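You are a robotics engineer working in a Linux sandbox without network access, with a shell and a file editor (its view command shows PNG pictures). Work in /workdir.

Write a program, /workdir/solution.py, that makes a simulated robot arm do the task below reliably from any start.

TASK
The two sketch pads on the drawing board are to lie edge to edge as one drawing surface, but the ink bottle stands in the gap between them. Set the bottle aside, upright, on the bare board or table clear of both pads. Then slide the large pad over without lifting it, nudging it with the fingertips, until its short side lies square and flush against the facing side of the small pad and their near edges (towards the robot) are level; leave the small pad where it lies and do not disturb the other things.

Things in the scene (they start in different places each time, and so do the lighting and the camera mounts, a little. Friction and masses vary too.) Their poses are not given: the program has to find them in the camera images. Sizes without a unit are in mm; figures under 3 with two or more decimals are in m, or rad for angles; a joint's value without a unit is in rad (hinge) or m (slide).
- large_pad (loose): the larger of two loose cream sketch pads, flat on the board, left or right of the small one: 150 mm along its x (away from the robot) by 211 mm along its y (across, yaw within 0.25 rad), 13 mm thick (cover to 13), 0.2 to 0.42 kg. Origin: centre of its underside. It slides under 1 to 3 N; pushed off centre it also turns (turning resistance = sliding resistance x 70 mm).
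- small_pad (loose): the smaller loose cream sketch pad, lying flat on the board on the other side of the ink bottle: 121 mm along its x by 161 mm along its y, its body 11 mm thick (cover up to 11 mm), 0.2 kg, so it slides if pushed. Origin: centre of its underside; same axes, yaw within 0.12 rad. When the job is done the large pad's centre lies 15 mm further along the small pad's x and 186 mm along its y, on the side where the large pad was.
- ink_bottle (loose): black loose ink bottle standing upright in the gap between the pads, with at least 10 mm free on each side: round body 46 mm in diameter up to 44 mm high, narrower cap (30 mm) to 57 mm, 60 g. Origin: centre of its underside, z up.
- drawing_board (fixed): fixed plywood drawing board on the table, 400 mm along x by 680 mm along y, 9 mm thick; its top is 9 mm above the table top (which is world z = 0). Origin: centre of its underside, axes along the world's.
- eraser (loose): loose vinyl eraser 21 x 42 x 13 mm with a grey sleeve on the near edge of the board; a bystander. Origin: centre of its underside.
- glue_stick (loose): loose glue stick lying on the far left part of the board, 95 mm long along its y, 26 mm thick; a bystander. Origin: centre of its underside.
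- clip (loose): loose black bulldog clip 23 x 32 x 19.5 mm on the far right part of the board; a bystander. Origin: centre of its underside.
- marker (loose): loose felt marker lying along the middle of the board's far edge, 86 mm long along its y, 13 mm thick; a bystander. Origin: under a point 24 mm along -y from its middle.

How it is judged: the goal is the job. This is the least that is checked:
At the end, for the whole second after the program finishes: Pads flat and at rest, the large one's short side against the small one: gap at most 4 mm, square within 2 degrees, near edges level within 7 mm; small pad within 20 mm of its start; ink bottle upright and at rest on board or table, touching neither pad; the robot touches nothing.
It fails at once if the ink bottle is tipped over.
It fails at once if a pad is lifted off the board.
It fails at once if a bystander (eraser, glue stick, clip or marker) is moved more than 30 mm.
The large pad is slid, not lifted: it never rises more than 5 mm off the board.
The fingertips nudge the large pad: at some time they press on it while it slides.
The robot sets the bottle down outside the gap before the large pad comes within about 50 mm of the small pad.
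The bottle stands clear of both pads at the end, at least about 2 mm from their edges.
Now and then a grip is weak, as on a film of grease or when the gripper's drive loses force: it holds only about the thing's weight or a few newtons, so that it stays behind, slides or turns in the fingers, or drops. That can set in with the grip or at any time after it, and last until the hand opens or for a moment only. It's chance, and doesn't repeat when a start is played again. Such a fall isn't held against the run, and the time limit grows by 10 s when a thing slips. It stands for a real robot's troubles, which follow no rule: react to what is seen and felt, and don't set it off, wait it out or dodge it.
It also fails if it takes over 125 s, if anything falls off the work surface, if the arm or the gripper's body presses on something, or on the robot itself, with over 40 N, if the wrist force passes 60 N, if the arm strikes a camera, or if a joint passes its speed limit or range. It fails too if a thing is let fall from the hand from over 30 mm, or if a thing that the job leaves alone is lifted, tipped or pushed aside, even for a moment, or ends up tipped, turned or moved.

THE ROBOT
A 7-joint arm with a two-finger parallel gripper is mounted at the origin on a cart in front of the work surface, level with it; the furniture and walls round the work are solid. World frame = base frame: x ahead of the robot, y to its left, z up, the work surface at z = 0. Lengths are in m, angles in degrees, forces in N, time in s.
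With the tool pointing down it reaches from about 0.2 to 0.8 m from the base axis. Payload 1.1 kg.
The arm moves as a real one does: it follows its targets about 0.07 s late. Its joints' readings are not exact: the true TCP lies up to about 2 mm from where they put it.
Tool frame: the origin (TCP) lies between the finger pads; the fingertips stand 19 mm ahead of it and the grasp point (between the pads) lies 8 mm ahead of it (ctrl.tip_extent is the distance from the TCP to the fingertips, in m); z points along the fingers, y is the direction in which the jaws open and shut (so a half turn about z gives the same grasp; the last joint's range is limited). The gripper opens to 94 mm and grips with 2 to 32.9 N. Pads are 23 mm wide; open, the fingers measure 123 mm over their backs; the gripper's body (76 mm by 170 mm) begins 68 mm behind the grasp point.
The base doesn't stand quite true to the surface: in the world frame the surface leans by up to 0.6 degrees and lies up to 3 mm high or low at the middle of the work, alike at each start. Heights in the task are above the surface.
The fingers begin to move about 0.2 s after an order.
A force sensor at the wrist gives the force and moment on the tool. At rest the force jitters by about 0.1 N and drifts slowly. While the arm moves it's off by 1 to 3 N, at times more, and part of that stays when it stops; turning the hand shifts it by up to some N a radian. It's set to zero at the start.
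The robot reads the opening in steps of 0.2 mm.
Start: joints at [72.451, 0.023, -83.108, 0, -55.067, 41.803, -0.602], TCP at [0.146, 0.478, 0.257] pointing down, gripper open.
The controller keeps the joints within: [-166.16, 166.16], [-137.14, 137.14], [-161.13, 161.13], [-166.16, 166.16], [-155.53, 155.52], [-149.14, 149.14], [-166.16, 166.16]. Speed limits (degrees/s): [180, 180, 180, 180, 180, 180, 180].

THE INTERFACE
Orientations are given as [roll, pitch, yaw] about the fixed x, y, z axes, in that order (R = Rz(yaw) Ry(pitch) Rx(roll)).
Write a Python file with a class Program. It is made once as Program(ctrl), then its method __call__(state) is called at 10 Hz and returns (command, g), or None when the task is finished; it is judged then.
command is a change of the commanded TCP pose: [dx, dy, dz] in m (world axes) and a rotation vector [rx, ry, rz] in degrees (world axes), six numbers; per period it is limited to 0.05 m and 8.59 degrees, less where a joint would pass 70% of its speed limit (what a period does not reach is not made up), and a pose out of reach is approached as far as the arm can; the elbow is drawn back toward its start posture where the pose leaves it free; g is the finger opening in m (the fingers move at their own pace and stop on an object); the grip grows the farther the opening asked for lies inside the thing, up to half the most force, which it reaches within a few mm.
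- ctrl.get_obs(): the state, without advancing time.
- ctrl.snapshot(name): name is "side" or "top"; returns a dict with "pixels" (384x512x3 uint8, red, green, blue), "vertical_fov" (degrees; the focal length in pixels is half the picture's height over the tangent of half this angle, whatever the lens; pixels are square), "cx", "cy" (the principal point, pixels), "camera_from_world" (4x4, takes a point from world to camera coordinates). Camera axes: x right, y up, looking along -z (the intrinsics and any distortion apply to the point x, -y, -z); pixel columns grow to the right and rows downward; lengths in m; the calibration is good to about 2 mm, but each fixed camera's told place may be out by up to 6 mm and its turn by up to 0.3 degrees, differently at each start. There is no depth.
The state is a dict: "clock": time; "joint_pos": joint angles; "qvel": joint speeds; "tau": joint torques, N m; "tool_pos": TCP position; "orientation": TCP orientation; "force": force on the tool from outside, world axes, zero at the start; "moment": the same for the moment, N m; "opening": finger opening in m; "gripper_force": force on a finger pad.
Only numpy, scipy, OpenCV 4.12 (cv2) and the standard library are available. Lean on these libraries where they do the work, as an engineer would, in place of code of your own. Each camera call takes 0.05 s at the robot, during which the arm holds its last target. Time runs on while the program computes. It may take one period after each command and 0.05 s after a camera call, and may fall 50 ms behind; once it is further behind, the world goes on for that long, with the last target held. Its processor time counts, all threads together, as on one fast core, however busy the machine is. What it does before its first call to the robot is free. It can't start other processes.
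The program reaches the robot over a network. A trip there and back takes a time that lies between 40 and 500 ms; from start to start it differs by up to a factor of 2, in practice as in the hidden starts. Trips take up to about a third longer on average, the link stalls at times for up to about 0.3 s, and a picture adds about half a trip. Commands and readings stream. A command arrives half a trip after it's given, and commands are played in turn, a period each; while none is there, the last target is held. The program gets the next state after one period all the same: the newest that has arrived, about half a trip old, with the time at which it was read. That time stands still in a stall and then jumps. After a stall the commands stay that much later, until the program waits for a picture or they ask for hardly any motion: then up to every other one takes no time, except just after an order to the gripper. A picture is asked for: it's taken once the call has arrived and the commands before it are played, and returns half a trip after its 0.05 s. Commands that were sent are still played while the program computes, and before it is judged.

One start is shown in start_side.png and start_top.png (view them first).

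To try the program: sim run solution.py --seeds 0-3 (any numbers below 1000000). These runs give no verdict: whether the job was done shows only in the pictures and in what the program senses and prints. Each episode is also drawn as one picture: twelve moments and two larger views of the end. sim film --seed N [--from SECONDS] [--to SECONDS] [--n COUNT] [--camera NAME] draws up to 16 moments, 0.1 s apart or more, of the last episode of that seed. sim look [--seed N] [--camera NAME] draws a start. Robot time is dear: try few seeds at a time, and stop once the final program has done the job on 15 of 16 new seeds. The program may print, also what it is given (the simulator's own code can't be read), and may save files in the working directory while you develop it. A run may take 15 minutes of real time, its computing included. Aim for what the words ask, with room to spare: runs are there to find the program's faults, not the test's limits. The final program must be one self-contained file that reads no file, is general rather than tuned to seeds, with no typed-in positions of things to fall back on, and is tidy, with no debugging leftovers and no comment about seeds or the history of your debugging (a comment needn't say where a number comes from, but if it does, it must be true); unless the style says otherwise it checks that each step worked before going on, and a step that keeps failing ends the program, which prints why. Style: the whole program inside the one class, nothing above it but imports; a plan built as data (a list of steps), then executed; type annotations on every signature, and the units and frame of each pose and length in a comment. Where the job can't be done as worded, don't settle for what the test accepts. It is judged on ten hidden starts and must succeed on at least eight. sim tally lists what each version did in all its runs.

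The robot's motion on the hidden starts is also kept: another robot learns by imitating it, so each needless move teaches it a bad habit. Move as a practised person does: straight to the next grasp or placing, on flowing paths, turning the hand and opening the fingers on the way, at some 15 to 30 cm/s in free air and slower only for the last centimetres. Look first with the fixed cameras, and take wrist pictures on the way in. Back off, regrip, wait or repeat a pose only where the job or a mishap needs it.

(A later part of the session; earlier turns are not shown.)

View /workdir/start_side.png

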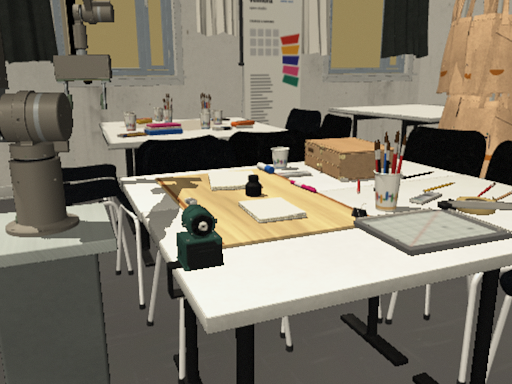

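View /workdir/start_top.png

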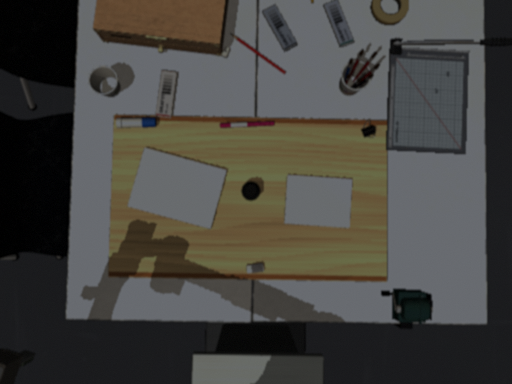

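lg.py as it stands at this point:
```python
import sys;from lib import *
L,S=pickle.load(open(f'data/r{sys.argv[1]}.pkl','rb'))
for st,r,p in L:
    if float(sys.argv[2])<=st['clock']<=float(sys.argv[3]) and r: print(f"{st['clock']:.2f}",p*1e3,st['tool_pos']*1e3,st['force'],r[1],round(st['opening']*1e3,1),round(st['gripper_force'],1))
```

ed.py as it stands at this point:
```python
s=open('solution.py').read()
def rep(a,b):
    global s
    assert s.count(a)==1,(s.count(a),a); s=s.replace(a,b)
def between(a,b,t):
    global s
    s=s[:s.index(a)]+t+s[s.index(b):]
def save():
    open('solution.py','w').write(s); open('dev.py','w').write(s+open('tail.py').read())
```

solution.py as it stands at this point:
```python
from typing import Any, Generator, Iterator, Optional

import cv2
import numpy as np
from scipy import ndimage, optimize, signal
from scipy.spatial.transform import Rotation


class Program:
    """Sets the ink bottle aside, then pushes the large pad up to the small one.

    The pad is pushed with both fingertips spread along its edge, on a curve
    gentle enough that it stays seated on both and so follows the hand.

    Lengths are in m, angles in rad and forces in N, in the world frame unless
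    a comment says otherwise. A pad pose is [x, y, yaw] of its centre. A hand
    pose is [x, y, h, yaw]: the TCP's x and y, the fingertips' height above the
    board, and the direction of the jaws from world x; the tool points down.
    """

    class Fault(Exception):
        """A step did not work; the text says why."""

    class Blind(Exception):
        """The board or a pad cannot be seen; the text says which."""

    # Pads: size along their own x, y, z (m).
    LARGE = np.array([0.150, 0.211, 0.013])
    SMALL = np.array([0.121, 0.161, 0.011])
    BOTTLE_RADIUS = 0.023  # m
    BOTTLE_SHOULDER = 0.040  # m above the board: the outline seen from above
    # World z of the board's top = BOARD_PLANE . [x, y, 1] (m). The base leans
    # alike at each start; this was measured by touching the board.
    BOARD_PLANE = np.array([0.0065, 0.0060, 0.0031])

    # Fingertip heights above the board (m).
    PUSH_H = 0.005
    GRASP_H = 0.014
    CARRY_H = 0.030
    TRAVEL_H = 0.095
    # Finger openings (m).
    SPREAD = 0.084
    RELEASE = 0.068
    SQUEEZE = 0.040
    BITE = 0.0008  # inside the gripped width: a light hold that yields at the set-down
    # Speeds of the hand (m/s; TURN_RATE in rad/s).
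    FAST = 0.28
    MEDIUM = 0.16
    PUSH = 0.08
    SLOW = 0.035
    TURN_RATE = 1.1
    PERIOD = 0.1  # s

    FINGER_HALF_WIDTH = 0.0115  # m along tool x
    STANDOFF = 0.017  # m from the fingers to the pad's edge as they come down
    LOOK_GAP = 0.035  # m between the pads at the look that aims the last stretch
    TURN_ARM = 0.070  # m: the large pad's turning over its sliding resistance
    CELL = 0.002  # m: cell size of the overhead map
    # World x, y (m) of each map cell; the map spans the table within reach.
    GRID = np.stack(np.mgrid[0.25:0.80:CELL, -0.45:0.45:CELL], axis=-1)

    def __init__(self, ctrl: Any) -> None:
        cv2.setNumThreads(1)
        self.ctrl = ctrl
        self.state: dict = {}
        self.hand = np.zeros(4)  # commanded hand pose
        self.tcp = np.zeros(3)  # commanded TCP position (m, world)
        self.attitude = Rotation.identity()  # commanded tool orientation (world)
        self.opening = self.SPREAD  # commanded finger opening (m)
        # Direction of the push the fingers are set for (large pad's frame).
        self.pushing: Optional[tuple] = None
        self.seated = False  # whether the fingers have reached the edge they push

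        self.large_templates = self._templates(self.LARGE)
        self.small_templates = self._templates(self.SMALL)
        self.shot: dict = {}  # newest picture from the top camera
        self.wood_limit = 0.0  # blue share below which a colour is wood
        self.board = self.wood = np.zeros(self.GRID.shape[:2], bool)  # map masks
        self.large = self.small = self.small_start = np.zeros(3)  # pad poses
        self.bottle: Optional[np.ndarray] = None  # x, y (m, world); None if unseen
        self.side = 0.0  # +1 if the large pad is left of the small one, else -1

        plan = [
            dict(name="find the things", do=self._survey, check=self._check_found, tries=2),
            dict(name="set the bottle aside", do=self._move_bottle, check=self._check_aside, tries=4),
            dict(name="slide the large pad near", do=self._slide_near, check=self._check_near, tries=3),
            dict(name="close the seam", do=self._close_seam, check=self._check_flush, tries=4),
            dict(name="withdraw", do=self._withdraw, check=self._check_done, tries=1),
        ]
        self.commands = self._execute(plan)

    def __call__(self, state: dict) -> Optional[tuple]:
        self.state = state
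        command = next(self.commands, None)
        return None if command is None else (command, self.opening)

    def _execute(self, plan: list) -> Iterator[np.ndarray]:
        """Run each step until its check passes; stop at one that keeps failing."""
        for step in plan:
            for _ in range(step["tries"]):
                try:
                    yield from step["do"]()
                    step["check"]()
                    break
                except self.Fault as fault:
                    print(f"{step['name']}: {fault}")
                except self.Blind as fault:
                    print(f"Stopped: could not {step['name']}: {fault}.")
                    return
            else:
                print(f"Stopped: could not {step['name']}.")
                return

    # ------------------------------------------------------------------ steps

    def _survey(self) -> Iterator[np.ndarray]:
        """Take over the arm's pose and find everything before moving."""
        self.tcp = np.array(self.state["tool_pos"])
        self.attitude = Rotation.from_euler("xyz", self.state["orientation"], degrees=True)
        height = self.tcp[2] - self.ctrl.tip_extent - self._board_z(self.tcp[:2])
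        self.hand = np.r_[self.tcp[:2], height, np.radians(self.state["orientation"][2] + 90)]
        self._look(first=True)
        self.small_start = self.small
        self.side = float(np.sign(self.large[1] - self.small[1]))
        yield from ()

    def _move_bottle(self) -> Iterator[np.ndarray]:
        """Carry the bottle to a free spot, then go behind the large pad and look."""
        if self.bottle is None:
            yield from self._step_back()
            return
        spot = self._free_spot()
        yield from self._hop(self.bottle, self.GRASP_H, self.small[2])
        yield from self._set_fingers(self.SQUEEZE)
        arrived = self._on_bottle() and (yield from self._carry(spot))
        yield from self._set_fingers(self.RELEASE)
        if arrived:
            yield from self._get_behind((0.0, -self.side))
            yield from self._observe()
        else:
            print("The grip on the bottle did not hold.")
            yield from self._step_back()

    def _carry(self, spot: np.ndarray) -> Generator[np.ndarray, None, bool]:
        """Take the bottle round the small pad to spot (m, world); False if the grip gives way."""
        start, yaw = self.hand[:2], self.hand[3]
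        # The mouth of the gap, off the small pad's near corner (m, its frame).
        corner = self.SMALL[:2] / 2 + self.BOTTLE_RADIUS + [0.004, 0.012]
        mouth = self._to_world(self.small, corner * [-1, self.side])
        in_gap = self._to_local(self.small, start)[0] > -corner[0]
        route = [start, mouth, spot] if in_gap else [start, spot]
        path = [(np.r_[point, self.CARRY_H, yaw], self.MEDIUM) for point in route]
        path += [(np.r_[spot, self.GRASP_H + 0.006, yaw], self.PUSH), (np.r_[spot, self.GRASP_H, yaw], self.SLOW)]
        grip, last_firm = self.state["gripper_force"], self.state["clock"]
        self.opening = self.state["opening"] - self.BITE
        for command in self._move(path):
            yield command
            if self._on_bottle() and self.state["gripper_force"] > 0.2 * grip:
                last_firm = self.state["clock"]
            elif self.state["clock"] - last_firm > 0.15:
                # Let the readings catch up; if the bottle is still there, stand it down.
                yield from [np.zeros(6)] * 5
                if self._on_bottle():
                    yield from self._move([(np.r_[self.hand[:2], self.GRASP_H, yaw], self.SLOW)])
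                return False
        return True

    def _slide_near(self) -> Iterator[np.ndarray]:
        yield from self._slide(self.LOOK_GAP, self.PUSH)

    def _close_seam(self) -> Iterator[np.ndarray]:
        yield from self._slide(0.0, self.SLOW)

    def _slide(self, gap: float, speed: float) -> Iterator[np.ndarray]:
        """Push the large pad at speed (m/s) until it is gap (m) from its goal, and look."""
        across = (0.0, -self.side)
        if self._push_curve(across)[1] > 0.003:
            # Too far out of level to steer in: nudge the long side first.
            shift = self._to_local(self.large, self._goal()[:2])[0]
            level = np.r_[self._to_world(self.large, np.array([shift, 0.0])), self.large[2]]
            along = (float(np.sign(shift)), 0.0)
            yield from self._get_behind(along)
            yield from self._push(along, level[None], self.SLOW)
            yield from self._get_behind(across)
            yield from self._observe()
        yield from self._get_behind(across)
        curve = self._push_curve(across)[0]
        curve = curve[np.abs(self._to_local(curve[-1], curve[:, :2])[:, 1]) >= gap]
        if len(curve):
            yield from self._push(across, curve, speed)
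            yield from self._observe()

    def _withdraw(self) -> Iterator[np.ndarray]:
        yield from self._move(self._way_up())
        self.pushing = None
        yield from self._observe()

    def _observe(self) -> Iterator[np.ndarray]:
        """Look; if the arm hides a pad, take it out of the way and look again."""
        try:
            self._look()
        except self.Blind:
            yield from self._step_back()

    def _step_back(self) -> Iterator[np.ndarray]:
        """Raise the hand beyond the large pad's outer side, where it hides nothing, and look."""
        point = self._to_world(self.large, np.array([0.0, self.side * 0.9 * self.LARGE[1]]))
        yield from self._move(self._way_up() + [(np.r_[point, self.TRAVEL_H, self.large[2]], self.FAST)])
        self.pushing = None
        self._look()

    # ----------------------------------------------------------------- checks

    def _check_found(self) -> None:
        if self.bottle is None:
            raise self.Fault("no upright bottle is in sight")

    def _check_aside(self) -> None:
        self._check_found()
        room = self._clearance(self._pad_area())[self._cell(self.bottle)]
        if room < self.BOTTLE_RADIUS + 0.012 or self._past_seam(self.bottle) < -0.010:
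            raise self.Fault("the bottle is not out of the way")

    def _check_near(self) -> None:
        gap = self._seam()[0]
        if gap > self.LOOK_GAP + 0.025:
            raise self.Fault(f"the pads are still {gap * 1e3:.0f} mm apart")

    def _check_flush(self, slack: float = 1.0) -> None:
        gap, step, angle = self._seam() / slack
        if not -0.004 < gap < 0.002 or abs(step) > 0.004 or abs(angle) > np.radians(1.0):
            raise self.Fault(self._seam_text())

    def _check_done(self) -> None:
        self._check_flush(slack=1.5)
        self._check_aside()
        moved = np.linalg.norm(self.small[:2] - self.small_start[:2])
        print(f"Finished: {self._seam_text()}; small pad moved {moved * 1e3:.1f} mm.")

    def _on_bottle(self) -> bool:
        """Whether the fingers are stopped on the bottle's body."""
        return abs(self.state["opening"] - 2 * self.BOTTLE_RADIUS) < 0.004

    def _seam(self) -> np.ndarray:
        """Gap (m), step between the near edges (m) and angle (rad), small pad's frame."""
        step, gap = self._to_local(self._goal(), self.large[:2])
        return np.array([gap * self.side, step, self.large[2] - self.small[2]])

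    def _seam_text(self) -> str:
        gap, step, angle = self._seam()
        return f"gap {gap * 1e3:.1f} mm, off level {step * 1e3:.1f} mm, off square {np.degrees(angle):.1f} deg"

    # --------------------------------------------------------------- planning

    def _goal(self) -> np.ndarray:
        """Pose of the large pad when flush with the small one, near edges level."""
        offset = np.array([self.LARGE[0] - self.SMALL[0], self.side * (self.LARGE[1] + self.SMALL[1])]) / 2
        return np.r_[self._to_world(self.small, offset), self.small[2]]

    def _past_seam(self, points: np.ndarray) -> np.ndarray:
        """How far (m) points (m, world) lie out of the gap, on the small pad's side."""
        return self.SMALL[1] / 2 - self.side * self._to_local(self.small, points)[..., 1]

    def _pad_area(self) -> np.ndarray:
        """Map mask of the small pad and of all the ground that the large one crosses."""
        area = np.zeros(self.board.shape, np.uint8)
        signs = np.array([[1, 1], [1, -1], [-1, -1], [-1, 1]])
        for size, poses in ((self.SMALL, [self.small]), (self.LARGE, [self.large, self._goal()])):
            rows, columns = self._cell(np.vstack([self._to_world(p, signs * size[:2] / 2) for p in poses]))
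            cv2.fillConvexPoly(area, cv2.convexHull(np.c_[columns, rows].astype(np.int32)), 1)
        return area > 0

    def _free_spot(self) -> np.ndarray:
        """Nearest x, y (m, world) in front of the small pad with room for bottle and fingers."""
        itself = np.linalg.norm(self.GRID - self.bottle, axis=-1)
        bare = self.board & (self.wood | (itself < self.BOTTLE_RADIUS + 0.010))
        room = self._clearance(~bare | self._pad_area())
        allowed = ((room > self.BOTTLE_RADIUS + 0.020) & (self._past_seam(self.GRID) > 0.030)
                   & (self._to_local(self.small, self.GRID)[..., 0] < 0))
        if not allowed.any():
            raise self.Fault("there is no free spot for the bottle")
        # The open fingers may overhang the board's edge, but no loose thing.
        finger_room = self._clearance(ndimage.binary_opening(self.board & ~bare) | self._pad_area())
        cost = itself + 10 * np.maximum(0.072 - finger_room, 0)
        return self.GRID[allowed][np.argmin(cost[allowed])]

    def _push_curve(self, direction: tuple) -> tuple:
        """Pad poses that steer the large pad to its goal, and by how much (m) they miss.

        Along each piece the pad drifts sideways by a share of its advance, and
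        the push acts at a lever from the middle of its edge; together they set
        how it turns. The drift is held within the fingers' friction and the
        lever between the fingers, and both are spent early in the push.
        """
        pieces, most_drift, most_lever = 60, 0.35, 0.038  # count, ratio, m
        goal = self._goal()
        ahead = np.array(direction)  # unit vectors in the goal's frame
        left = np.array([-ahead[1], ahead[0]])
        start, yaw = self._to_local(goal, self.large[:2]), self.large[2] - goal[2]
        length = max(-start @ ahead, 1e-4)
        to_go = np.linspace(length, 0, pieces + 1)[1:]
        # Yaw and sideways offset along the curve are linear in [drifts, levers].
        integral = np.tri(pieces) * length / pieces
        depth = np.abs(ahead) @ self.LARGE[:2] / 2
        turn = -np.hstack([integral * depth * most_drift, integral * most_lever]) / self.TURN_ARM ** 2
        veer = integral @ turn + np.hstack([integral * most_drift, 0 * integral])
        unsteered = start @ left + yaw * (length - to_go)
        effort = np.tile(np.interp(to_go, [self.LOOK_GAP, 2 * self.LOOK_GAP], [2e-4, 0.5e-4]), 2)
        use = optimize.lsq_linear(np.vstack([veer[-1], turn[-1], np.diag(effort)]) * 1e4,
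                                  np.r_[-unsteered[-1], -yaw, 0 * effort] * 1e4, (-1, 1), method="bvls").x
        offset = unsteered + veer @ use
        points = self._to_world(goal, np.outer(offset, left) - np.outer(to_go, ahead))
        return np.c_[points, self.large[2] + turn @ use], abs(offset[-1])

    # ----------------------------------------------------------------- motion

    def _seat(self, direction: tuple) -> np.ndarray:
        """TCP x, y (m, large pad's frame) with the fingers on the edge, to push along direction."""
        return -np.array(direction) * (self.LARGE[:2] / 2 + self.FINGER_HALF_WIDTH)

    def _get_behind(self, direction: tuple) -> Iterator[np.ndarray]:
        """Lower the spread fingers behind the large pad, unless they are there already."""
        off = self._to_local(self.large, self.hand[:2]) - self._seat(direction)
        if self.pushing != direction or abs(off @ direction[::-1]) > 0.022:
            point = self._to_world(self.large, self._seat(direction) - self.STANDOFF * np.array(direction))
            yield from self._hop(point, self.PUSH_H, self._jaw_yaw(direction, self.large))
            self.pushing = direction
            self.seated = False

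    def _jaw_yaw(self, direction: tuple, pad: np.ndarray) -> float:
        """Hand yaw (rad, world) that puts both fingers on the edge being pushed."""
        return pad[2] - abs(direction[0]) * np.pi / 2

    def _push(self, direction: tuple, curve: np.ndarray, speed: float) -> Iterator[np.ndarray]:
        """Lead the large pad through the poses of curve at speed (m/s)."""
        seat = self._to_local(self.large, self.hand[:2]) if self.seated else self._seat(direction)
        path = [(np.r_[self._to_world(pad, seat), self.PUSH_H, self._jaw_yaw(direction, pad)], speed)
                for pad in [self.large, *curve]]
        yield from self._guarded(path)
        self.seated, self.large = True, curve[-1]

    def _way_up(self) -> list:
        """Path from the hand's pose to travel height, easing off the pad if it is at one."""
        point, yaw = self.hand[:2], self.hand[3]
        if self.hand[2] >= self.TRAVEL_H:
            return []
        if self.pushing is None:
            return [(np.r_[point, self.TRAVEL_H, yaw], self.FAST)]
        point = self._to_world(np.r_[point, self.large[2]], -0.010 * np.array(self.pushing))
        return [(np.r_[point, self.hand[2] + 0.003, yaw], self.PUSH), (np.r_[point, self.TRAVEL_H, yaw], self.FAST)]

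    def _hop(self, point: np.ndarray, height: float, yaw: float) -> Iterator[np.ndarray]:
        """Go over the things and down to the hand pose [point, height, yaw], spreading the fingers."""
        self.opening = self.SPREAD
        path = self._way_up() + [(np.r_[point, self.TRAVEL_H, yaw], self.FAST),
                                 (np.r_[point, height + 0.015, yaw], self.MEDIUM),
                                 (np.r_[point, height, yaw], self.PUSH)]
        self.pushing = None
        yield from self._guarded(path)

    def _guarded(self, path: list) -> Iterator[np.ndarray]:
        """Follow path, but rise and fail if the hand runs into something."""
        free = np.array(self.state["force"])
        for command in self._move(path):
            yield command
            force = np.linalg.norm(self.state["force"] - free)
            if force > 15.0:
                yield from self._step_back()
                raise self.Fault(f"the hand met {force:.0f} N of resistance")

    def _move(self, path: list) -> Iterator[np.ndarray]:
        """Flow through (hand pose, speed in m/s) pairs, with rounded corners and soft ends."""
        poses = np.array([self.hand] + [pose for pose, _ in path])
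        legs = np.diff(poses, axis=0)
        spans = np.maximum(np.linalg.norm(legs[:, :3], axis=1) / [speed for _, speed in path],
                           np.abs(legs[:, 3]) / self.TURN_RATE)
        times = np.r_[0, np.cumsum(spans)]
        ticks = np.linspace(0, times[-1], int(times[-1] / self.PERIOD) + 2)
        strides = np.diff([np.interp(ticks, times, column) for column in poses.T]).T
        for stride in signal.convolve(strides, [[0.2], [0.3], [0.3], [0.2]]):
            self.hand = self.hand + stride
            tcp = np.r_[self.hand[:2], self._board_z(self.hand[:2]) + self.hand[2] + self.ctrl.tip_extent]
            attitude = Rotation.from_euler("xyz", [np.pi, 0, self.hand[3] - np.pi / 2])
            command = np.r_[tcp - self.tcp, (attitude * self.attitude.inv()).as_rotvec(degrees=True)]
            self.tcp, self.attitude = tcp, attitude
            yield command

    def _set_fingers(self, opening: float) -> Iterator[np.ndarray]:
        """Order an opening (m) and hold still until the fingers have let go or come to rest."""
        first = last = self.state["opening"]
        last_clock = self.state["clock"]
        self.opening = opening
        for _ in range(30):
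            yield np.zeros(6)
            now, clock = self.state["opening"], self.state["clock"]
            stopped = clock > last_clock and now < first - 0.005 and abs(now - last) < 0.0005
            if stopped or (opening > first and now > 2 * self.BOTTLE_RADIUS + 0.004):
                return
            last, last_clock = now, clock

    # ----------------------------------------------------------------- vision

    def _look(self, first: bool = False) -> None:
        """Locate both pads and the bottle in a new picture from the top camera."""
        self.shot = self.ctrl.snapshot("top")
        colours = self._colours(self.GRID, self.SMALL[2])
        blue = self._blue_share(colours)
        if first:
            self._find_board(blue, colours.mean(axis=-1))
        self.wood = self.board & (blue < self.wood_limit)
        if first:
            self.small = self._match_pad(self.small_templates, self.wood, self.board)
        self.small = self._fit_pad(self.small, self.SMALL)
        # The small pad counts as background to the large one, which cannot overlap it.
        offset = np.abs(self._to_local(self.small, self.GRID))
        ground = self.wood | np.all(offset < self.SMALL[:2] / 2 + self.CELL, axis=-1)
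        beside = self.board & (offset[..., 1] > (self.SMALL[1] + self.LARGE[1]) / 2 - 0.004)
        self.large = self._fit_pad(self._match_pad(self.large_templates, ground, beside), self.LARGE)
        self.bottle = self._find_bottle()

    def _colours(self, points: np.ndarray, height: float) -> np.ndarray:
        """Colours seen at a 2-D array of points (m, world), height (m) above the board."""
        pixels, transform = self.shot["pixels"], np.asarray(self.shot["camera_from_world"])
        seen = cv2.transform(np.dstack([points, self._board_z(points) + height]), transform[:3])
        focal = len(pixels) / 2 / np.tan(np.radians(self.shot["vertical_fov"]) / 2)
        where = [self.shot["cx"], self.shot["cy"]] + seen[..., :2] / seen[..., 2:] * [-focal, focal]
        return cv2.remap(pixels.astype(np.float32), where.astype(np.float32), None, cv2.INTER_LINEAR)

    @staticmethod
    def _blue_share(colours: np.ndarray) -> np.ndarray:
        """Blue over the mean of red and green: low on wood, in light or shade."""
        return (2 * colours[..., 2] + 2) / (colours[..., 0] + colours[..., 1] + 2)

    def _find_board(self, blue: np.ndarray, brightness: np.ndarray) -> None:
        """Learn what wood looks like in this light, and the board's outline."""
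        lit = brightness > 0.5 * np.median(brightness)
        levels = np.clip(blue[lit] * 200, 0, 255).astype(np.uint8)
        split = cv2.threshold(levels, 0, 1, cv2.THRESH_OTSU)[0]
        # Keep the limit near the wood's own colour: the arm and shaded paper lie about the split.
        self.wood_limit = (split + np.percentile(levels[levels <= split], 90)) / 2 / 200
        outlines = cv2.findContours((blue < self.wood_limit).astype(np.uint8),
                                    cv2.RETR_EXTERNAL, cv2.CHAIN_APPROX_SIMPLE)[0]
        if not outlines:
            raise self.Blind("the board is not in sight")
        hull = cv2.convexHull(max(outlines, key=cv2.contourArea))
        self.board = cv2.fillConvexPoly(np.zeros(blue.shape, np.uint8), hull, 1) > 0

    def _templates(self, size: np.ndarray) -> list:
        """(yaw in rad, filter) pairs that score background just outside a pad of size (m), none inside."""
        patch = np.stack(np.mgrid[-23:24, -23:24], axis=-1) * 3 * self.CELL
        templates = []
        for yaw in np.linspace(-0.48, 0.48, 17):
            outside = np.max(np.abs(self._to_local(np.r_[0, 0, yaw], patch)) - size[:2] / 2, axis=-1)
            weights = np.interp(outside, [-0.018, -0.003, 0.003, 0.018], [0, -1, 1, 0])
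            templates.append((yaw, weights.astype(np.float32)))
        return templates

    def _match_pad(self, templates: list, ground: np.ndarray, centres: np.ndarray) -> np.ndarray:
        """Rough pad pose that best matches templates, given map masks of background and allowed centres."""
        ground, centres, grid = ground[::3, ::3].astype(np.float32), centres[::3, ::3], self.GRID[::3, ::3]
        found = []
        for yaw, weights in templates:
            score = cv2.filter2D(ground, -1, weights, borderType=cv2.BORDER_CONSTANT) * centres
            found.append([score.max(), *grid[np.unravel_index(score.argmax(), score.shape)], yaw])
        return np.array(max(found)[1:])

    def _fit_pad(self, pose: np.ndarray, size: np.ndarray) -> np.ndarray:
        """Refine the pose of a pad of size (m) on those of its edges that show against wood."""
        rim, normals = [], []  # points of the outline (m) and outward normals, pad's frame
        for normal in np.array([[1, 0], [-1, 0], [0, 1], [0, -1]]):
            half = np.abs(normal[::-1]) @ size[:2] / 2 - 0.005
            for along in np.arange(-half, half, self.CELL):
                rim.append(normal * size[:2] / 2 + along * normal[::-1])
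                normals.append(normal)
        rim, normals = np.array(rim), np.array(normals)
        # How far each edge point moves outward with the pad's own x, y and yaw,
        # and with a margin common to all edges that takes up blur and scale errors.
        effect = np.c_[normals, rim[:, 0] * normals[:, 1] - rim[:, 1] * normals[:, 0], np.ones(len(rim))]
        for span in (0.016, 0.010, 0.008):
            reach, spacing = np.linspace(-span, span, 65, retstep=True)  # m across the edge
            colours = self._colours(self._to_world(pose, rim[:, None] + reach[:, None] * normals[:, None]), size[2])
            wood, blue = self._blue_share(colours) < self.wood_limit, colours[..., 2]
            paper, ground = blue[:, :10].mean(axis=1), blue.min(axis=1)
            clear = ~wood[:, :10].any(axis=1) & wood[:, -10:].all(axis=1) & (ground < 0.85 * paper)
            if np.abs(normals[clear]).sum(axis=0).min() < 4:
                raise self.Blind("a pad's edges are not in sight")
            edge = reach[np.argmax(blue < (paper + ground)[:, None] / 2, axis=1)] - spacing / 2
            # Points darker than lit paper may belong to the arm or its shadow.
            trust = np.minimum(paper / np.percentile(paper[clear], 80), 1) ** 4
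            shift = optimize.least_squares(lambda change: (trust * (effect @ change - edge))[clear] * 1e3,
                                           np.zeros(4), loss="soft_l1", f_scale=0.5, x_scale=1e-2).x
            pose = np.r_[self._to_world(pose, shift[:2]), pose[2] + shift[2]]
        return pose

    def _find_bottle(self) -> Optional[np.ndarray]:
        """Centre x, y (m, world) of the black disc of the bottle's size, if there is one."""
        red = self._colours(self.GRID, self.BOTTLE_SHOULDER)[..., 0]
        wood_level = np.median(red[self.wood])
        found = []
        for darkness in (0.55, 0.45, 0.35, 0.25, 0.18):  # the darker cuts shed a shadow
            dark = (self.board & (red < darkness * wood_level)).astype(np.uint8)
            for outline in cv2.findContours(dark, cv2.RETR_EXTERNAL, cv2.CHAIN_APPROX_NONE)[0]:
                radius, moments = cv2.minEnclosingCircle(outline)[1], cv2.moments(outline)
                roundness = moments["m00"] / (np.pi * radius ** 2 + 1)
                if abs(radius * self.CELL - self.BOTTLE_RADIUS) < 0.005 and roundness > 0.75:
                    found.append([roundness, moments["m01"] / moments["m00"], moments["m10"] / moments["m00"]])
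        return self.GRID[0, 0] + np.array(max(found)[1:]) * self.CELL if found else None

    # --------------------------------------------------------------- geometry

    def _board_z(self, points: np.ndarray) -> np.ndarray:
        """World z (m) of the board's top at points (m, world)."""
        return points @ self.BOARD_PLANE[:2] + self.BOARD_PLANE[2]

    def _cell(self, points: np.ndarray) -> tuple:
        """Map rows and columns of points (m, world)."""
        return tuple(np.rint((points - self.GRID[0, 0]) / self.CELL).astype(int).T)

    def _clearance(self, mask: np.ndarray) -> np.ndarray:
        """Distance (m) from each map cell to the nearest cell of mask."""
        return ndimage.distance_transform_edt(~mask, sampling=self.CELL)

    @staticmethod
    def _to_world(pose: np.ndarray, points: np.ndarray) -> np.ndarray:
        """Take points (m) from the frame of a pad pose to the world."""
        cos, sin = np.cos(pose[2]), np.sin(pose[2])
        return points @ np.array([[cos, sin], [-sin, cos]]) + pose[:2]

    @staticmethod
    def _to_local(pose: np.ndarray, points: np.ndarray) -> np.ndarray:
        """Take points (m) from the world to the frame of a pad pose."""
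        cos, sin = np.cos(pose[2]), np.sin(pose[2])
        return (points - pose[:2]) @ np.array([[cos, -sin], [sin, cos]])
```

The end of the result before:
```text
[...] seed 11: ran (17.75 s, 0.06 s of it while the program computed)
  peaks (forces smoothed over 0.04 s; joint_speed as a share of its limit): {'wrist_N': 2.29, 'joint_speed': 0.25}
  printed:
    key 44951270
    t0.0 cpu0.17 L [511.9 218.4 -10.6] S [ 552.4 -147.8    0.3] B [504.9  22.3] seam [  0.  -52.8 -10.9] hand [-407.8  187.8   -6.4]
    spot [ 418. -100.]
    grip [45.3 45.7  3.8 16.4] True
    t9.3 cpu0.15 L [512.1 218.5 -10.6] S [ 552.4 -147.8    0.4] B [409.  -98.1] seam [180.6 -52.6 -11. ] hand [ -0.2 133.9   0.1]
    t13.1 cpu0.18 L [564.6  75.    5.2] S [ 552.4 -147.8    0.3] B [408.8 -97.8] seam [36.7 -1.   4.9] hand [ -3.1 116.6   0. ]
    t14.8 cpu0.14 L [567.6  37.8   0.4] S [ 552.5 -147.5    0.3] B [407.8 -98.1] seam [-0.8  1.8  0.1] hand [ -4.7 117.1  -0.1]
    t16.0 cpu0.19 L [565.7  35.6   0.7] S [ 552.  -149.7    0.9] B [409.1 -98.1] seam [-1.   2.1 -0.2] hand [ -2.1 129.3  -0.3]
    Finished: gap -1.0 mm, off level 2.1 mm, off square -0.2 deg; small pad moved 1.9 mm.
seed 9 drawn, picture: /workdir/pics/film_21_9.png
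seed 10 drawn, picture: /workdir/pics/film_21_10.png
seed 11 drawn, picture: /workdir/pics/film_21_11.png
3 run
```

```bash
cd /workdir; python3 lg.py 44951270 3.8 7;  python3 lg.py 44951270 14.3 17
```

```text
3.84 [504.9  22.3  39.5] [505.2  23.   40.5] [ 0.3 -0.5  0.2] 0.04 71.5 0.0
3.94 [504.9  22.3  39.5] [505.3  22.9  40.5] [ 0.5 -0.2  0.2] 0.04 51.9 0.1
4.04 [504.9  22.3  39.5] [505.3  22.4  40.5] [ 0.2  0.  -0. ] 0.04 45.3 16.4
4.14 [504.9  22.3  42.6] [505.4  22.3  40.5] [ 0.  -0.3 -0.2] 0.044542 45.3 16.4
4.24 [503.1  20.   47.3] [505.4  22.3  40.5] [ 0.1 -0.1  0.3] 0.044542 45.7 4.4
4.34 [498.8  14.   52. ] [505.4  22.3  40.5] [ 0.1 -0.1  0.4] 0.044542 45.7 3.8
4.44 [491.7   4.4  55.2] [505.4  22.3  40.5] [ 0.  -0.1  0.3] 0.044542 45.7 3.8
4.54 [482.7  -7.8  55.2] [504.6  21.9  41. ] [ 0.4  0.7 -0.3] 0.044542 45.7 3.8
4.64 [473.7 -20.1  55.1] [501.7  18.5  46. ] [-0.   0.5 -0.2] 0.044542 45.3 16.4
4.74 [464.8 -32.4  54.9] [496.9  11.3  52.2] [-0.1  1.2 -1.2] 0.044542 45.3 16.4
4.84 [456.  -44.9  54.8] [488.4   0.6  55.7] [ 0.3 -0.1 -0.2] 0.044542 45.3 16.4
4.94 [447.3 -57.4  54.7] [479.1 -12.   55.9] [ 1.6 -0.9 -0.9] 0.044542 45.3 16.4
5.04 [438.7 -70.   54.5] [469.9 -24.6  55.7] [-0.5 -1.1 -0. ] 0.044542 45.3 16.4
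5.13 [430.2 -82.3  54.2] [461.9 -36.   55.7] [-0.8  0.8  0.4] 0.044542 45.3 16.4
5.24 [423.6 -91.9  52.4] [452.5 -49.5  55.6] [ 0.6 -0.4 -0. ] 0.044542 45.3 16.4
5.34 [419.5 -97.8  48.9] [443.9 -62.   55.5] [-0.2  0.4 -0.2] 0.044542 45.3 16.4
5.44 [ 418.  -100.    44.5] [435.3 -74.5  55.3] [-0.1  0.8 -0. ] 0.044542 45.3 16.4
5.54 [ 418.  -100.    40.7] [427.6 -85.9  54.6] [0.3 0.8 0.5] 0.044542 45.3 16.4
5.64 [ 418.  -100.    38.9] [422.  -94.4  52.2] [-0.1  0.3 -0.8] 0.044542 45.3 16.4
5.74 [ 418.  -100.    38.2] [417.9 -98.7  48.5] [-0.1 -1.5 -0.5] 0.044542 45.3 16.4
5.84 [ 418.  -100.    38.2] [ 417. -100.   46.] [-0.2 -0.6 -0.1] 0.068 45.3 16.4
5.93 [ 418.  -100.    38.2] [ 418.3 -100.3   43.7] [ 0.7 -0.3  0. ] 0.068 45.3 16.4
6.03 [ 418.  -100.    38.2] [ 418.2 -100.3   41.3] [ 0.2 -0.5 -0.8] 0.068 45.3 16.4
6.14 [ 418.  -100.    38.2] [ 418.  -100.2   39.9] [-0.4 -0.2  1.4] 0.068 45.3 16.5
6.24 [ 418.  -100.    38.2] [ 418.  -100.2   39.7] [-0.9 -0.   2.4] 0.068 45.3 16.5
6.34 [ 418.  -100.    43.6] [ 418.3 -100.3   39.5] [ 0.  -0.3  0.2] 0.084 58.0 0.0
6.44 [ 418.  -100.    57.1] [ 418.3 -100.3   39.3] [-0.2 -0.1  0.4] 0.084 66.7 0.0
6.54 [ 418.  -100.    78.8] [ 418.4 -100.3   39.2] [-0.1  0.   0.3] 0.084 67.9 0.0
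6.64 [419.4 -94.7 100.4] [ 418.2 -100.3   39.2] [-0.   0.3  0.6] 0.084 67.9 0.0
6.74 [422.8 -81.6 114. ] [413.9 -99.2  42.1] [ 0.5  0.8 -0.5] 0.084 67.9 0.0
6.84 [428.4 -60.6 119.5] [412.9 -98.9  58.6] [-0.5  0.2 -1.1] 0.084 79.4 0.0
6.94 [435.3 -34.5 119.7] [416.7 -98.8  84.5] [ 2.6 -1.5  1.1] 0.084 83.4 0.0
14.32 [561.3 163.5  31.7] [558.5 176.1  32.5] [0.  1.2 0.8] 0.084 84.0 0.6
14.42 [561.7 160.1  31.7] [559.6 172.7  32.5] [-0.2  1.2  1.3] 0.084 84.0 0.6
14.52 [562.  157.3  31.7] [560.6 169.4  32.5] [0.1 0.4 1. ] 0.084 84.0 0.6
14.62 [562.1 155.6  31.7] [561.6 166.1  32.5] [0.5 1.5 0.8] 0.084 84.0 0.5
14.72 [562.1 154.9  31.7] [562.5 162.8  32.5] [0.1 1.8 0.7] 0.084 84.0 0.5
14.81 [562.1 156.2  32.1] [563.3 159.9  32.5] [-0.2  1.5  0.6] 0.084 84.0 0.5
15.25 [562.1 158.9  35.5] [562.7 155.3  31.7] [ 0.5  1.1 -0.7] 0.084 84.0 0.4
15.35 [562.1 161.9  45.2] [562.2 155.2  31.9] [ 0.4  1.1 -0.7] 0.084 84.0 0.5
15.46 [562.  164.2  62.1] [562.2 155.2  32.1] [ 0.3  0.9 -0.8] 0.084 84.0 0.5
15.56 [562.  164.9  84.7] [561.7 155.1  32.6] [ 0.6  0.9 -1.1] 0.084 84.0 0.5
15.66 [562.  164.9 104.4] [559.3 155.1  35.5] [0.9 0.1 0.1] 0.084 84.0 0.0
15.75 [562.  164.9 116.8] [559.2 158.1  46.6] [-0.8 -1.3  0.5] 0.084 84.0 0.0
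15.85 [562.  164.9 121.7] [560.9 162.1  67.4] [-0.9 -0.6  1.4] 0.084 84.0 0.0
```

```bash
cd /workdir; python3 - <<'E'
from ed import *
rep("SQUEEZE = 0.040\n    BITE = 0.0008  # inside the gripped width: a light hold that yields at the set-down","SQUEEZE = 0.038")
rep("""        self.opening = self.state["opening"] - self.BITE\n""","")
rep("(np.r_[point, self.hand[2] + 0.003, yaw], self.PUSH)","(np.r_[point, self.hand[2] + 0.002, yaw], self.SLOW)")
save()
E
cat dev.py - > t1.py <<'E'
_Q=Program
class Program(_Q):
    def _carry(s,spot):
        s.GRASP_H=.002; ok=yield from super()._carry(spot); s.GRASP_H=.014; return ok
E
cat dev.py - > t2.py <<'E'
_Q=Program
class Program(_Q):
    n=0
    def __call__(s,st):
        r=super().__call__(st)
        if r and r[1]==s.SQUEEZE and s.n>=0 and (s.hand[2]>.028 or s.n>0):
            s.n+=1
            if s.n>3: return r[0],.0465
        elif s.n>0: s.n=-1
        return r
E
sed 's/60, 0.35, 0.038/60, 0.10, 0.014/' dev.py > t3.py
sim run t1.py --seeds 12-13; sim run t2.py --seeds 14-15; sim run t3.py --seeds 11
```

```text
seed 12: ran (17.12 s, 0.07 s of it while the program computed)
  peaks (forces smoothed over 0.04 s; joint_speed as a share of its limit): {'wrist_N': 32.75, 'joint_speed': 0.25}
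  printed:
    key 46550802
    t0.0 cpu0.20 L [ 559.2 -128.4  -11.2] S [533.9 216.2   0.4] B [514.6  41.9] seam [ -0.    8.4 -11.6] hand [-523.7  514.3   -5.7]
    spot [400. 166.]
    grip [45.1 45.1 16.4 16.5] True
    t9.5 cpu0.14 L [ 559.  -129.1  -11.3] S [533.9 216.2   0.4] B [402.5 164.9] seam [159.4   8.2 -11.7] hand [   0.3 -133.3    0.1]
    t12.2 cpu0.16 L [552.2  -4.3   1.4] S [533.9 216.2   0.4] B [402.4 164.8] seam [34.6  2.2  1.1] hand [  -0.  -119.6    0.5]
    t14.0 cpu0.12 L [551.   30.    0.2] S [534.  216.3  -0. ] B [402.4 164.9] seam [0.3 2.5 0.2] hand [  -0.9 -119.3    0.2]
    t15.3 cpu0.13 L [551.   31.4   0.1] S [534.1 217.2   0.1] B [402.4 164.7] seam [-0.2  2.   0. ] hand [  -0.7 -130.7    0.3]
    Finished: gap -0.2 mm, off level 2.0 mm, off square 0.0 deg; small pad moved 1.0 mm.
seed 13: ran (17.9 s, 0.11 s of it while the program computed)
  peaks (forces smoothed over 0.04 s; joint_speed as a share of its limit): {'wrist_N': 33.58, 'joint_speed': 0.25}
  printed:
    key 47374050
    t0.0 cpu0.19 L [ 576.5 -129.8  -14.3] S [535.6 230.1   4.4] B [544.5  43.8] seam [ -0.   -1.4 -18.7] hand [-567.5  482.7   -2.7]
    spot [406. 170.]
    grip [45.3 45.3 16.4 16.4] True
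    t9.9 cpu0.16 L [ 576.4 -130.3  -14.3] S [535.7 230.1   4.4] B [411.8 169.6] seam [176.5  -1.6 -18.7] hand [  -0.1 -133.5   -0. ]
    t12.9 cpu0.16 L [567.9  10.8   5.4] S [535.6 230.1   4.4] B [411.9 169.6] seam [35.1  0.9  1. ] hand [   0.3 -117.2    0.1]
    t14.7 cpu0.14 L [564.6  45.5   4.3] S [535.6 231.2   4.3] B [411.7 169.6] seam [1.3 0.6 0.1] hand [   0.3 -116.9    0.1]
    t16.1 cpu0.16 L [564.6  46.8   4.4] S [535.6 232.1   4.3] B [411.8 169.6] seam [0.9 0.3 0. ] hand [   0.1 -128.2    0. ]
    Finished: gap 0.9 mm, off level 0.3 mm, off square 0.0 deg; small pad moved 2.0 mm.
seed 12 drawn, picture: /workdir/pics/film_23_12.png
seed 13 drawn, picture: /workdir/pics/film_23_13.png
2 run
seed 14: ran (25.2 s, 0.2 s of it while the program computed)
  peaks (forces smoothed over 0.04 s; joint_speed as a share of its limit): {'wrist_N': 4.49, 'joint_speed': 0.25}
  printed:
    key 49404936
    t0.0 cpu0.23 L [ 553.5 -135.5   -2.8] S [527.7 212.8  -0.2] B [499.1  35.5] seam [-0.  12.5 -2.6] hand [-437.3  592.8  -14.2]
    spot [394. 164.]
    grip [45.3 46.5  0.  16.5] False
    The grip on the bottle did not hold.
    t9.6 cpu0.14 L [ 553.6 -135.7   -2.8] S [527.7 212.8  -0.2] B [430.8  96. ] seam [162.4  12.7  -2.6] hand [   0.  -189.7    0. ]
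    set the bottle aside: the bottle is not out of the way
    spot [394. 164.]
    grip [45.3 45.3 16.4 16.5] True
    t17.9 cpu0.17 L [ 553.7 -135.9   -2.7] S [527.7 212.8  -0.2] B [391.5 162.4] seam [162.6  12.8  -2.5] hand [  -0.3 -133.8   -0.1]
    t20.4 cpu0.13 L [541.9  -3.7   1.2] S [527.7 212.8  -0.2] B [392.6 162.8] seam [30.5  0.6  1.5] hand [  -0.6 -121.8   -0.4]
    t22.0 cpu0.12 L [540.2  26.9  -0. ] S [527.6 214.   -0.1] B [392.6 162.8] seam [ 1.1 -1.5  0.1] hand [   0.3 -121.9   -0.2]
    t23.4 cpu0.16 L [540.1  27.2  -0.1] S [527.6 214.1  -0.1] B [392.6 162.8] seam [ 0.9 -1.8 -0. ] hand [   0.5 -132.2   -0.1]
    Finished: gap 0.9 mm, off level -1.8 mm, off square -0.0 deg; small pad moved 1.3 mm.
seed 15: ran (25.92 s, 0.16 s of it while the program computed)
  peaks (forces smoothed over 0.04 s; joint_speed as a share of its limit): {'wrist_N': 5.12, 'joint_speed': 0.25}
  printed:
    key 48700166
    t0.0 cpu0.21 L [551.5 210.8  -4.3] S [ 546.4 -129.2    5. ] B [575.6  32.3] seam [ 0.  20.3 -9.3] hand [-424.8  235.8  -12.6]
    spot [408. -92.]
    grip [45.3 46.5  0.  16.5] False
    The grip on the bottle did not hold.
    t9.6 cpu0.14 L [551.5 210.8  -4.3] S [ 546.4 -129.3    5. ] B [444.1  -6.4] seam [152.3  20.3  -9.3] hand [  0.  189.9  -0. ]
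    set the bottle aside: the bottle is not out of the way
    spot [408. -92.]
    grip [45.3 45.3 16.4 16.5] True
    t18.1 cpu0.17 L [551.5 210.9  -4.2] S [ 546.4 -129.2    5. ] B [407.  -90.1] seam [152.4  20.4  -9.3] hand [  0.2 133.9  -0.1]
    t20.7 cpu0.12 L [543.3  96.3   4. ] S [ 546.4 -129.2    5. ] B [407.  -90.1] seam [38.9  2.2 -1.1] hand [ -1.5 113.6   0.1]
    t22.6 cpu0.14 L [544.2  56.5   5. ] S [ 546.4 -129.2    5. ] B [407.  -90.1] seam [-0.9 -0.3  0. ] hand [ -1.2 114.5  -0. ]
    t24.1 cpu0.14 L [544.3  56.3   5. ] S [ 546.5 -129.5    5.1] B [407.  -90.1] seam [-0.7 -0.  -0.2] hand [ -1.4 124.6   0.1]
    Finished: gap -0.7 mm, off level -0.0 mm, off square -0.2 deg; small pad moved 0.3 mm.
seed 14 drawn, picture: /workdir/pics/film_25_14.png
seed 15 drawn, picture: /workdir/pics/film_25_15.png
2 run
seed 11: ran (33.61 s, 0.05 s of it while the program computed)
  peaks (forces smoothed over 0.04 s; joint_speed as a share of its limit): {'wrist_N': 4.24, 'joint_speed': 0.34}
  printed:
    key 44951270
    t0.0 cpu0.16 L [511.9 218.4 -10.6] S [ 552.4 -147.8    0.3] B [504.9  22.3] seam [  0.  -52.8 -10.9] hand [-407.8  187.8   -6.4]
    spot [ 418. -100.]
    grip [45.3 45.7  2.2 16.4] False
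    The grip on the bottle did not hold.
    t7.9 cpu0.12 L [512.  218.4 -10.6] S [ 552.4 -147.8    0.3] B [492.8  20.5] seam [180.5 -52.7 -11. ] hand [ -0.2 189.9   0. ]
    set the bottle aside: the bottle is not out of the way
    spot [ 418. -100.]
    grip [45.3 45.3 16.4 16.5] True
    t16.5 cpu0.13 L [512.1 218.5 -10.6] S [ 552.4 -147.8    0.3] B [409.1 -98.1] seam [180.5 -52.7 -11. ] hand [ -0.1 133.9   0. ]
    t26.1 cpu0.15 L [588.9 203.9 -10.9] S [ 552.4 -147.8    0.3] B [408.6 -98.2] seam [165.5  24.1 -11.2] hand [  7.3 134.2   0.3]
    t28.8 cpu0.12 L [566.   73.4  -0.8] S [ 552.4 -147.8    0.3] B [408.4 -97.3] seam [35.2  0.4 -1.1] hand [ -0.1 117.7   0.1]
    t30.5 cpu0.17 L [565.1  38.1   0.4] S [ 552.4 -147.5    0.3] B [408.8 -97.8] seam [-0.4 -0.9  0.1] hand [  0.7 117.9  -0. ]
    t31.8 cpu0.14 L [565.2  37.8   0.3] S [ 552.4 -147.5    0.3] B [409.  -98.1] seam [-0.7 -0.8  0. ] hand [  0.4 128.2   0. ]
    Finished: gap -0.7 mm, off level -0.8 mm, off square 0.0 deg; small pad moved 0.2 mm.
seed 11 drawn, picture: /workdir/pics/film_26_11.png
1 run
```

```bash
cd /workdir; python3 lg.py 44951270 3.7 6.2; sim run dev.py --seeds 11 | grep -E "ran|peaks|grip|Fin"; sed -n 110,215p solution.py; awk 'length>120' solution.py
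```

```text
3.74 [504.9  22.3  39.5] [505.2  23.   40.5] [ 0.  -0.2  0.3] 0.038 84.0 0.0
3.84 [504.9  22.3  39.5] [505.2  23.   40.5] [ 0.3 -0.5  0.2] 0.038 71.5 0.0
3.94 [504.9  22.3  39.5] [505.3  22.9  40.5] [ 0.5 -0.2  0.2] 0.038 51.9 0.1
4.04 [504.9  22.3  39.5] [505.3  22.4  40.5] [ 0.2 -0.   0. ] 0.038 45.3 16.4
4.14 [504.9  22.3  42.6] [505.4  22.3  40.5] [ 0.  -0.2 -0.1] 0.038 45.3 16.4
4.24 [503.1  20.   47.3] [505.4  22.3  40.5] [ 0.1 -0.1  0.3] 0.038 45.7 2.4
4.34 [503.1  20.   47.3] [505.4  22.3  40.5] [ 0.1 -0.1  0.5] 0.038 45.7 2.2
4.44 [503.1  20.   47.3] [505.4  22.3  40.5] [ 0.1 -0.1  0.4] 0.038 45.7 2.2
4.54 [503.1  20.   47.3] [504.7  21.8  41. ] [ 0.4  0.8 -0.2] 0.038 45.7 2.2
4.64 [503.1  20.   47.3] [503.1  20.4  44.5] [-0.1 -0.1  0.6] 0.038 45.7 2.2
4.74 [503.1  20.   47.3] [503.   20.2  45.8] [ 0.4  0.1 -0.3] 0.038 45.7 2.2
4.84 [503.1  20.   46.7] [502.9  20.3  46.4] [ 0.6 -0.1 -0.1] 0.038 45.5 2.2
4.94 [503.1  20.   45.5] [502.9  20.3  46.9] [ 0.8 -0.1 -0.2] 0.038 45.5 2.2
5.04 [503.1  20.   43.4] [502.9  20.2  47.3] [ 0.4 -0.2  0.1] 0.038 45.5 2.2
5.13 [503.1  20.   41.3] [502.9  20.2  47.4] [ 0.3 -0.   0. ] 0.038 45.5 2.2
5.24 [503.1  20.   40. ] [502.9  20.3  47.4] [ 0.4 -0.1 -0. ] 0.038 45.5 2.2
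5.34 [503.1  20.   39.5] [502.9  20.3  47.4] [ 0.4 -0.1  0.1] 0.038 45.5 2.2
5.44 [503.1  20.   39.5] [503.7  20.3  47.4] [0.1 0.1 0.7] 0.068 45.5 2.2
5.54 [503.1  20.   39.5] [504.1  20.3  45.7] [0.1 0.3 0.8] 0.068 45.7 2.2
5.64 [503.1  20.   39.5] [504.1  20.3  43.2] [0.3 0.1 0.1] 0.068 45.7 2.2
5.74 [503.1  20.   39.5] [503.7  20.3  41.7] [ 0.4 -0.9  0.4] 0.068 45.7 2.2
5.84 [503.1  20.   39.5] [503.5  20.3  41.1] [ 0.6 -0.5  0.5] 0.068 45.7 2.2
5.93 [503.1  20.   45. ] [503.2  20.2  40.6] [ 0.5 -0.5  0.4] 0.068 56.8 0.0
6.03 [503.1  20.   58.8] [503.1  20.3  40.4] [ 0.4 -0.6  0.3] 0.068 66.5 0.0
6.14 [503.2  20.3  80.5] [503.   20.2  40.3] [ 0.4 -0.4  0.4] 0.068 67.9 0.0
seed 11: ran (17.95 s, 0.07 s of it while the program computed)
  peaks (forces smoothed over 0.04 s; joint_speed as a share of its limit): {'wrist_N': 35.71, 'joint_speed': 0.25}
    grip [43.6 45.7  4.1 17.7] True
    Finished: gap -1.3 mm, off level 2.7 mm, off square -0.2 deg; small pad moved 0.6 mm.
                print(f"Stopped: could not {step['name']}.")
                return

    # ------------------------------------------------------------------ steps

    def _survey(self) -> Iterator[np.ndarray]:
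        """Take over the arm's pose and find everything before moving."""
        self.tcp = np.array(self.state["tool_pos"])
        self.attitude = Rotation.from_euler("xyz", self.state["orientation"], degrees=True)
        height = self.tcp[2] - self.ctrl.tip_extent - self._board_z(self.tcp[:2])
        self.hand = np.r_[self.tcp[:2], height, np.radians(self.state["orientation"][2] + 90)]
        self._look(first=True)
        self.small_start = self.small
        self.side = float(np.sign(self.large[1] - self.small[1]))
        yield from ()

    def _move_bottle(self) -> Iterator[np.ndarray]:
        """Carry the bottle to a free spot, then go behind the large pad and look."""
        if self.bottle is None:
            yield from self._step_back()
            return
        spot = self._free_spot()
        yield from self._hop(self.bottle, self.GRASP_H, self.small[2])
        yield from self._set_fingers(self.SQUEEZE)
        arrived = self._on_bottle() and (yield from self._carry(spot))
        yield from self._set_fingers(self.RELEASE)
        if arrived:
            yield from self._get_behind((0.0, -self.side))
            yield from self._observe()
        else:
            print("The grip on the bottle did not hold.")
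            yield from self._step_back()

    def _carry(self, spot: np.ndarray) -> Generator[np.ndarray, None, bool]:
        """Take the bottle round the small pad to spot (m, world); False if the grip gives way."""
        start, yaw = self.hand[:2], self.hand[3]
        # The mouth of the gap, off the small pad's near corner (m, its frame).
        corner = self.SMALL[:2] / 2 + self.BOTTLE_RADIUS + [0.004, 0.012]
        mouth = self._to_world(self.small, corner * [-1, self.side])
        in_gap = self._to_local(self.small, start)[0] > -corner[0]
        route = [start, mouth, spot] if in_gap else [start, spot]
        path = [(np.r_[point, self.CARRY_H, yaw], self.MEDIUM) for point in route]
        path += [(np.r_[spot, self.GRASP_H + 0.006, yaw], self.PUSH), (np.r_[spot, self.GRASP_H, yaw], self.SLOW)]
        grip, last_firm = self.state["gripper_force"], self.state["clock"]
        for command in self._move(path):
            yield command
            if self._on_bottle() and self.state["gripper_force"] > 0.2 * grip:
                last_firm = self.state["clock"]
            elif self.state["clock"] - last_firm > 0.15:
                # Let the readings catch up; if the bottle is still there, stand it down.
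                yield from [np.zeros(6)] * 5
                if self._on_bottle():
                    yield from self._move([(np.r_[self.hand[:2], self.GRASP_H, yaw], self.SLOW)])
                return False
        return True

    def _slide_near(self) -> Iterator[np.ndarray]:
        yield from self._slide(self.LOOK_GAP, self.PUSH)

    def _close_seam(self) -> Iterator[np.ndarray]:
        yield from self._slide(0.0, self.SLOW)

    def _slide(self, gap: float, speed: float) -> Iterator[np.ndarray]:
        """Push the large pad at speed (m/s) until it is gap (m) from its goal, and look."""
        across = (0.0, -self.side)
        if self._push_curve(across)[1] > 0.003:
            # Too far out of level to steer in: nudge the long side first.
            shift = self._to_local(self.large, self._goal()[:2])[0]
            level = np.r_[self._to_world(self.large, np.array([shift, 0.0])), self.large[2]]
            along = (float(np.sign(shift)), 0.0)
            yield from self._get_behind(along)
            yield from self._push(along, level[None], self.SLOW)
            yield from self._get_behind(across)
            yield from self._observe()
        yield from self._get_behind(across)
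        curve = self._push_curve(across)[0]
        curve = curve[np.abs(self._to_local(curve[-1], curve[:, :2])[:, 1]) >= gap]
        if len(curve):
            yield from self._push(across, curve, speed)
            yield from self._observe()

    def _withdraw(self) -> Iterator[np.ndarray]:
        yield from self._move(self._way_up())
        self.pushing = None
        yield from self._observe()

    def _observe(self) -> Iterator[np.ndarray]:
        """Look; if the arm hides a pad, take it out of the way and look again."""
        try:
            self._look()
        except self.Blind:
            yield from self._step_back()

    def _step_back(self) -> Iterator[np.ndarray]:
        """Raise the hand beyond the large pad's outer side, where it hides nothing, and look."""
        point = self._to_world(self.large, np.array([0.0, self.side * 0.9 * self.LARGE[1]]))
        yield from self._move(self._way_up() + [(np.r_[point, self.TRAVEL_H, self.large[2]], self.FAST)])
        self.pushing = None
        self._look()

    # ----------------------------------------------------------------- checks

    def _check_found(self) -> None:
        if self.bottle is None:
            raise self.Fault("no upright bottle is in sight")
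```

```bash
cd /workdir; python3 lg.py 44951270 4.0 6.7; sim film --seed 11 --from 4.2 --to 7 --n 12 --camera side
```

```text
4.01 [504.9  22.3  39.5] [505.4  22.8  40.6] [ 0.7 -0.1  0. ] 0.038 51.9 0.1
4.11 [504.9  22.3  39.5] [505.4  22.3  40.6] [-0.  -0.3  0. ] 0.038 45.3 16.4
4.21 [504.9  22.3  42.6] [505.4  22.2  40.6] [ 0.  -0.3 -0. ] 0.038 45.3 16.4
4.31 [503.1  20.   47.3] [505.4  22.2  40.6] [ 0.  -0.2  0.5] 0.038 45.7 4.4
4.41 [498.8  14.   52. ] [505.4  22.2  40.6] [ 0.1 -0.2  0.5] 0.038 45.7 4.1
4.51 [491.7   4.4  55.2] [505.4  22.4  40.6] [-0.2 -0.3  0.5] 0.038 45.7 4.1
4.61 [482.7  -7.8  55.2] [504.7  22.   41. ] [-0.1  0.  -0.8] 0.038 45.7 4.1
4.70 [473.7 -20.1  55.1] [502.1  19.1  45.4] [ 0.2  0.2 -1. ] 0.038 45.5 4.1
4.80 [464.8 -32.4  54.9] [497.5  12.3  51.8] [0.4 1.  0.2] 0.038 45.3 4.1
4.91 [456.  -44.9  54.8] [488.3   0.8  55.6] [-0.2  0.2 -1.1] 0.038 43.6 14.7
5.01 [447.3 -57.4  54.7] [479.  -11.8  55.9] [ 0.1 -1.7 -0.7] 0.038 43.6 14.7
5.11 [438.7 -70.   54.5] [469.9 -24.4  55.7] [-1.2  0.4  0.4] 0.038 43.6 14.7
5.21 [430.2 -82.3  54.2] [461.2 -36.9  55.6] [-0.3  0.8 -1.2] 0.038 43.6 14.7
5.31 [423.6 -91.9  52.4] [452.6 -49.3  55.6] [-0.4 -0.1 -0.1] 0.038 43.6 14.7
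5.41 [419.5 -97.8  48.9] [443.9 -61.9  55.4] [-0.1 -0.6 -0.3] 0.038 43.6 14.7
5.51 [ 418.  -100.    44.5] [435.4 -74.3  55.3] [ 1.   0.5 -0.8] 0.038 43.6 14.7
5.61 [ 418.  -100.    40.7] [427.7 -85.7  54.6] [-0.8 -0.3  0. ] 0.038 43.6 14.7
5.71 [ 418.  -100.    38.9] [422.1 -94.1  52.3] [-0.4  1.9 10.4] 0.038 43.6 17.7
5.81 [ 418.  -100.    38.2] [421.1 -98.1  51.5] [ 0.3  5.9 22.6] 0.038 44.2 16.5
5.91 [ 418.  -100.    38.2] [421.  -98.5  50.7] [-2.   7.7 31. ] 0.068 44.4 16.5
6.01 [ 418.  -100.    38.2] [421.  -98.7  50. ] [-4.5  4.4 31.6] 0.068 44.5 16.5
6.11 [ 418.  -100.    38.2] [421.  -98.8  49.5] [-6.1  2.5 35.7] 0.068 44.7 16.4
6.21 [ 418.  -100.    38.2] [421.  -98.8  49.3] [-6.5  1.9 35.6] 0.068 44.7 16.5
6.31 [ 418.  -100.    38.2] [421.  -98.8  49.3] [-6.6  1.8 35.5] 0.068 44.7 16.5
6.41 [ 418.  -100.    43.6] [419.6 -98.8  44.4] [ 0.1 -0.3 -0. ] 0.084 57.4 0.0
6.51 [ 418.  -100.    57.1] [418.1 -98.5  41.7] [-0.2  0.4 -0.3] 0.084 66.7 0.0
6.61 [ 418.  -100.    78.8] [418.  -99.3  40.4] [-0.1  0.1  0.3] 0.084 67.9 0.0
picture: /workdir/pics/part_0_11.png
```

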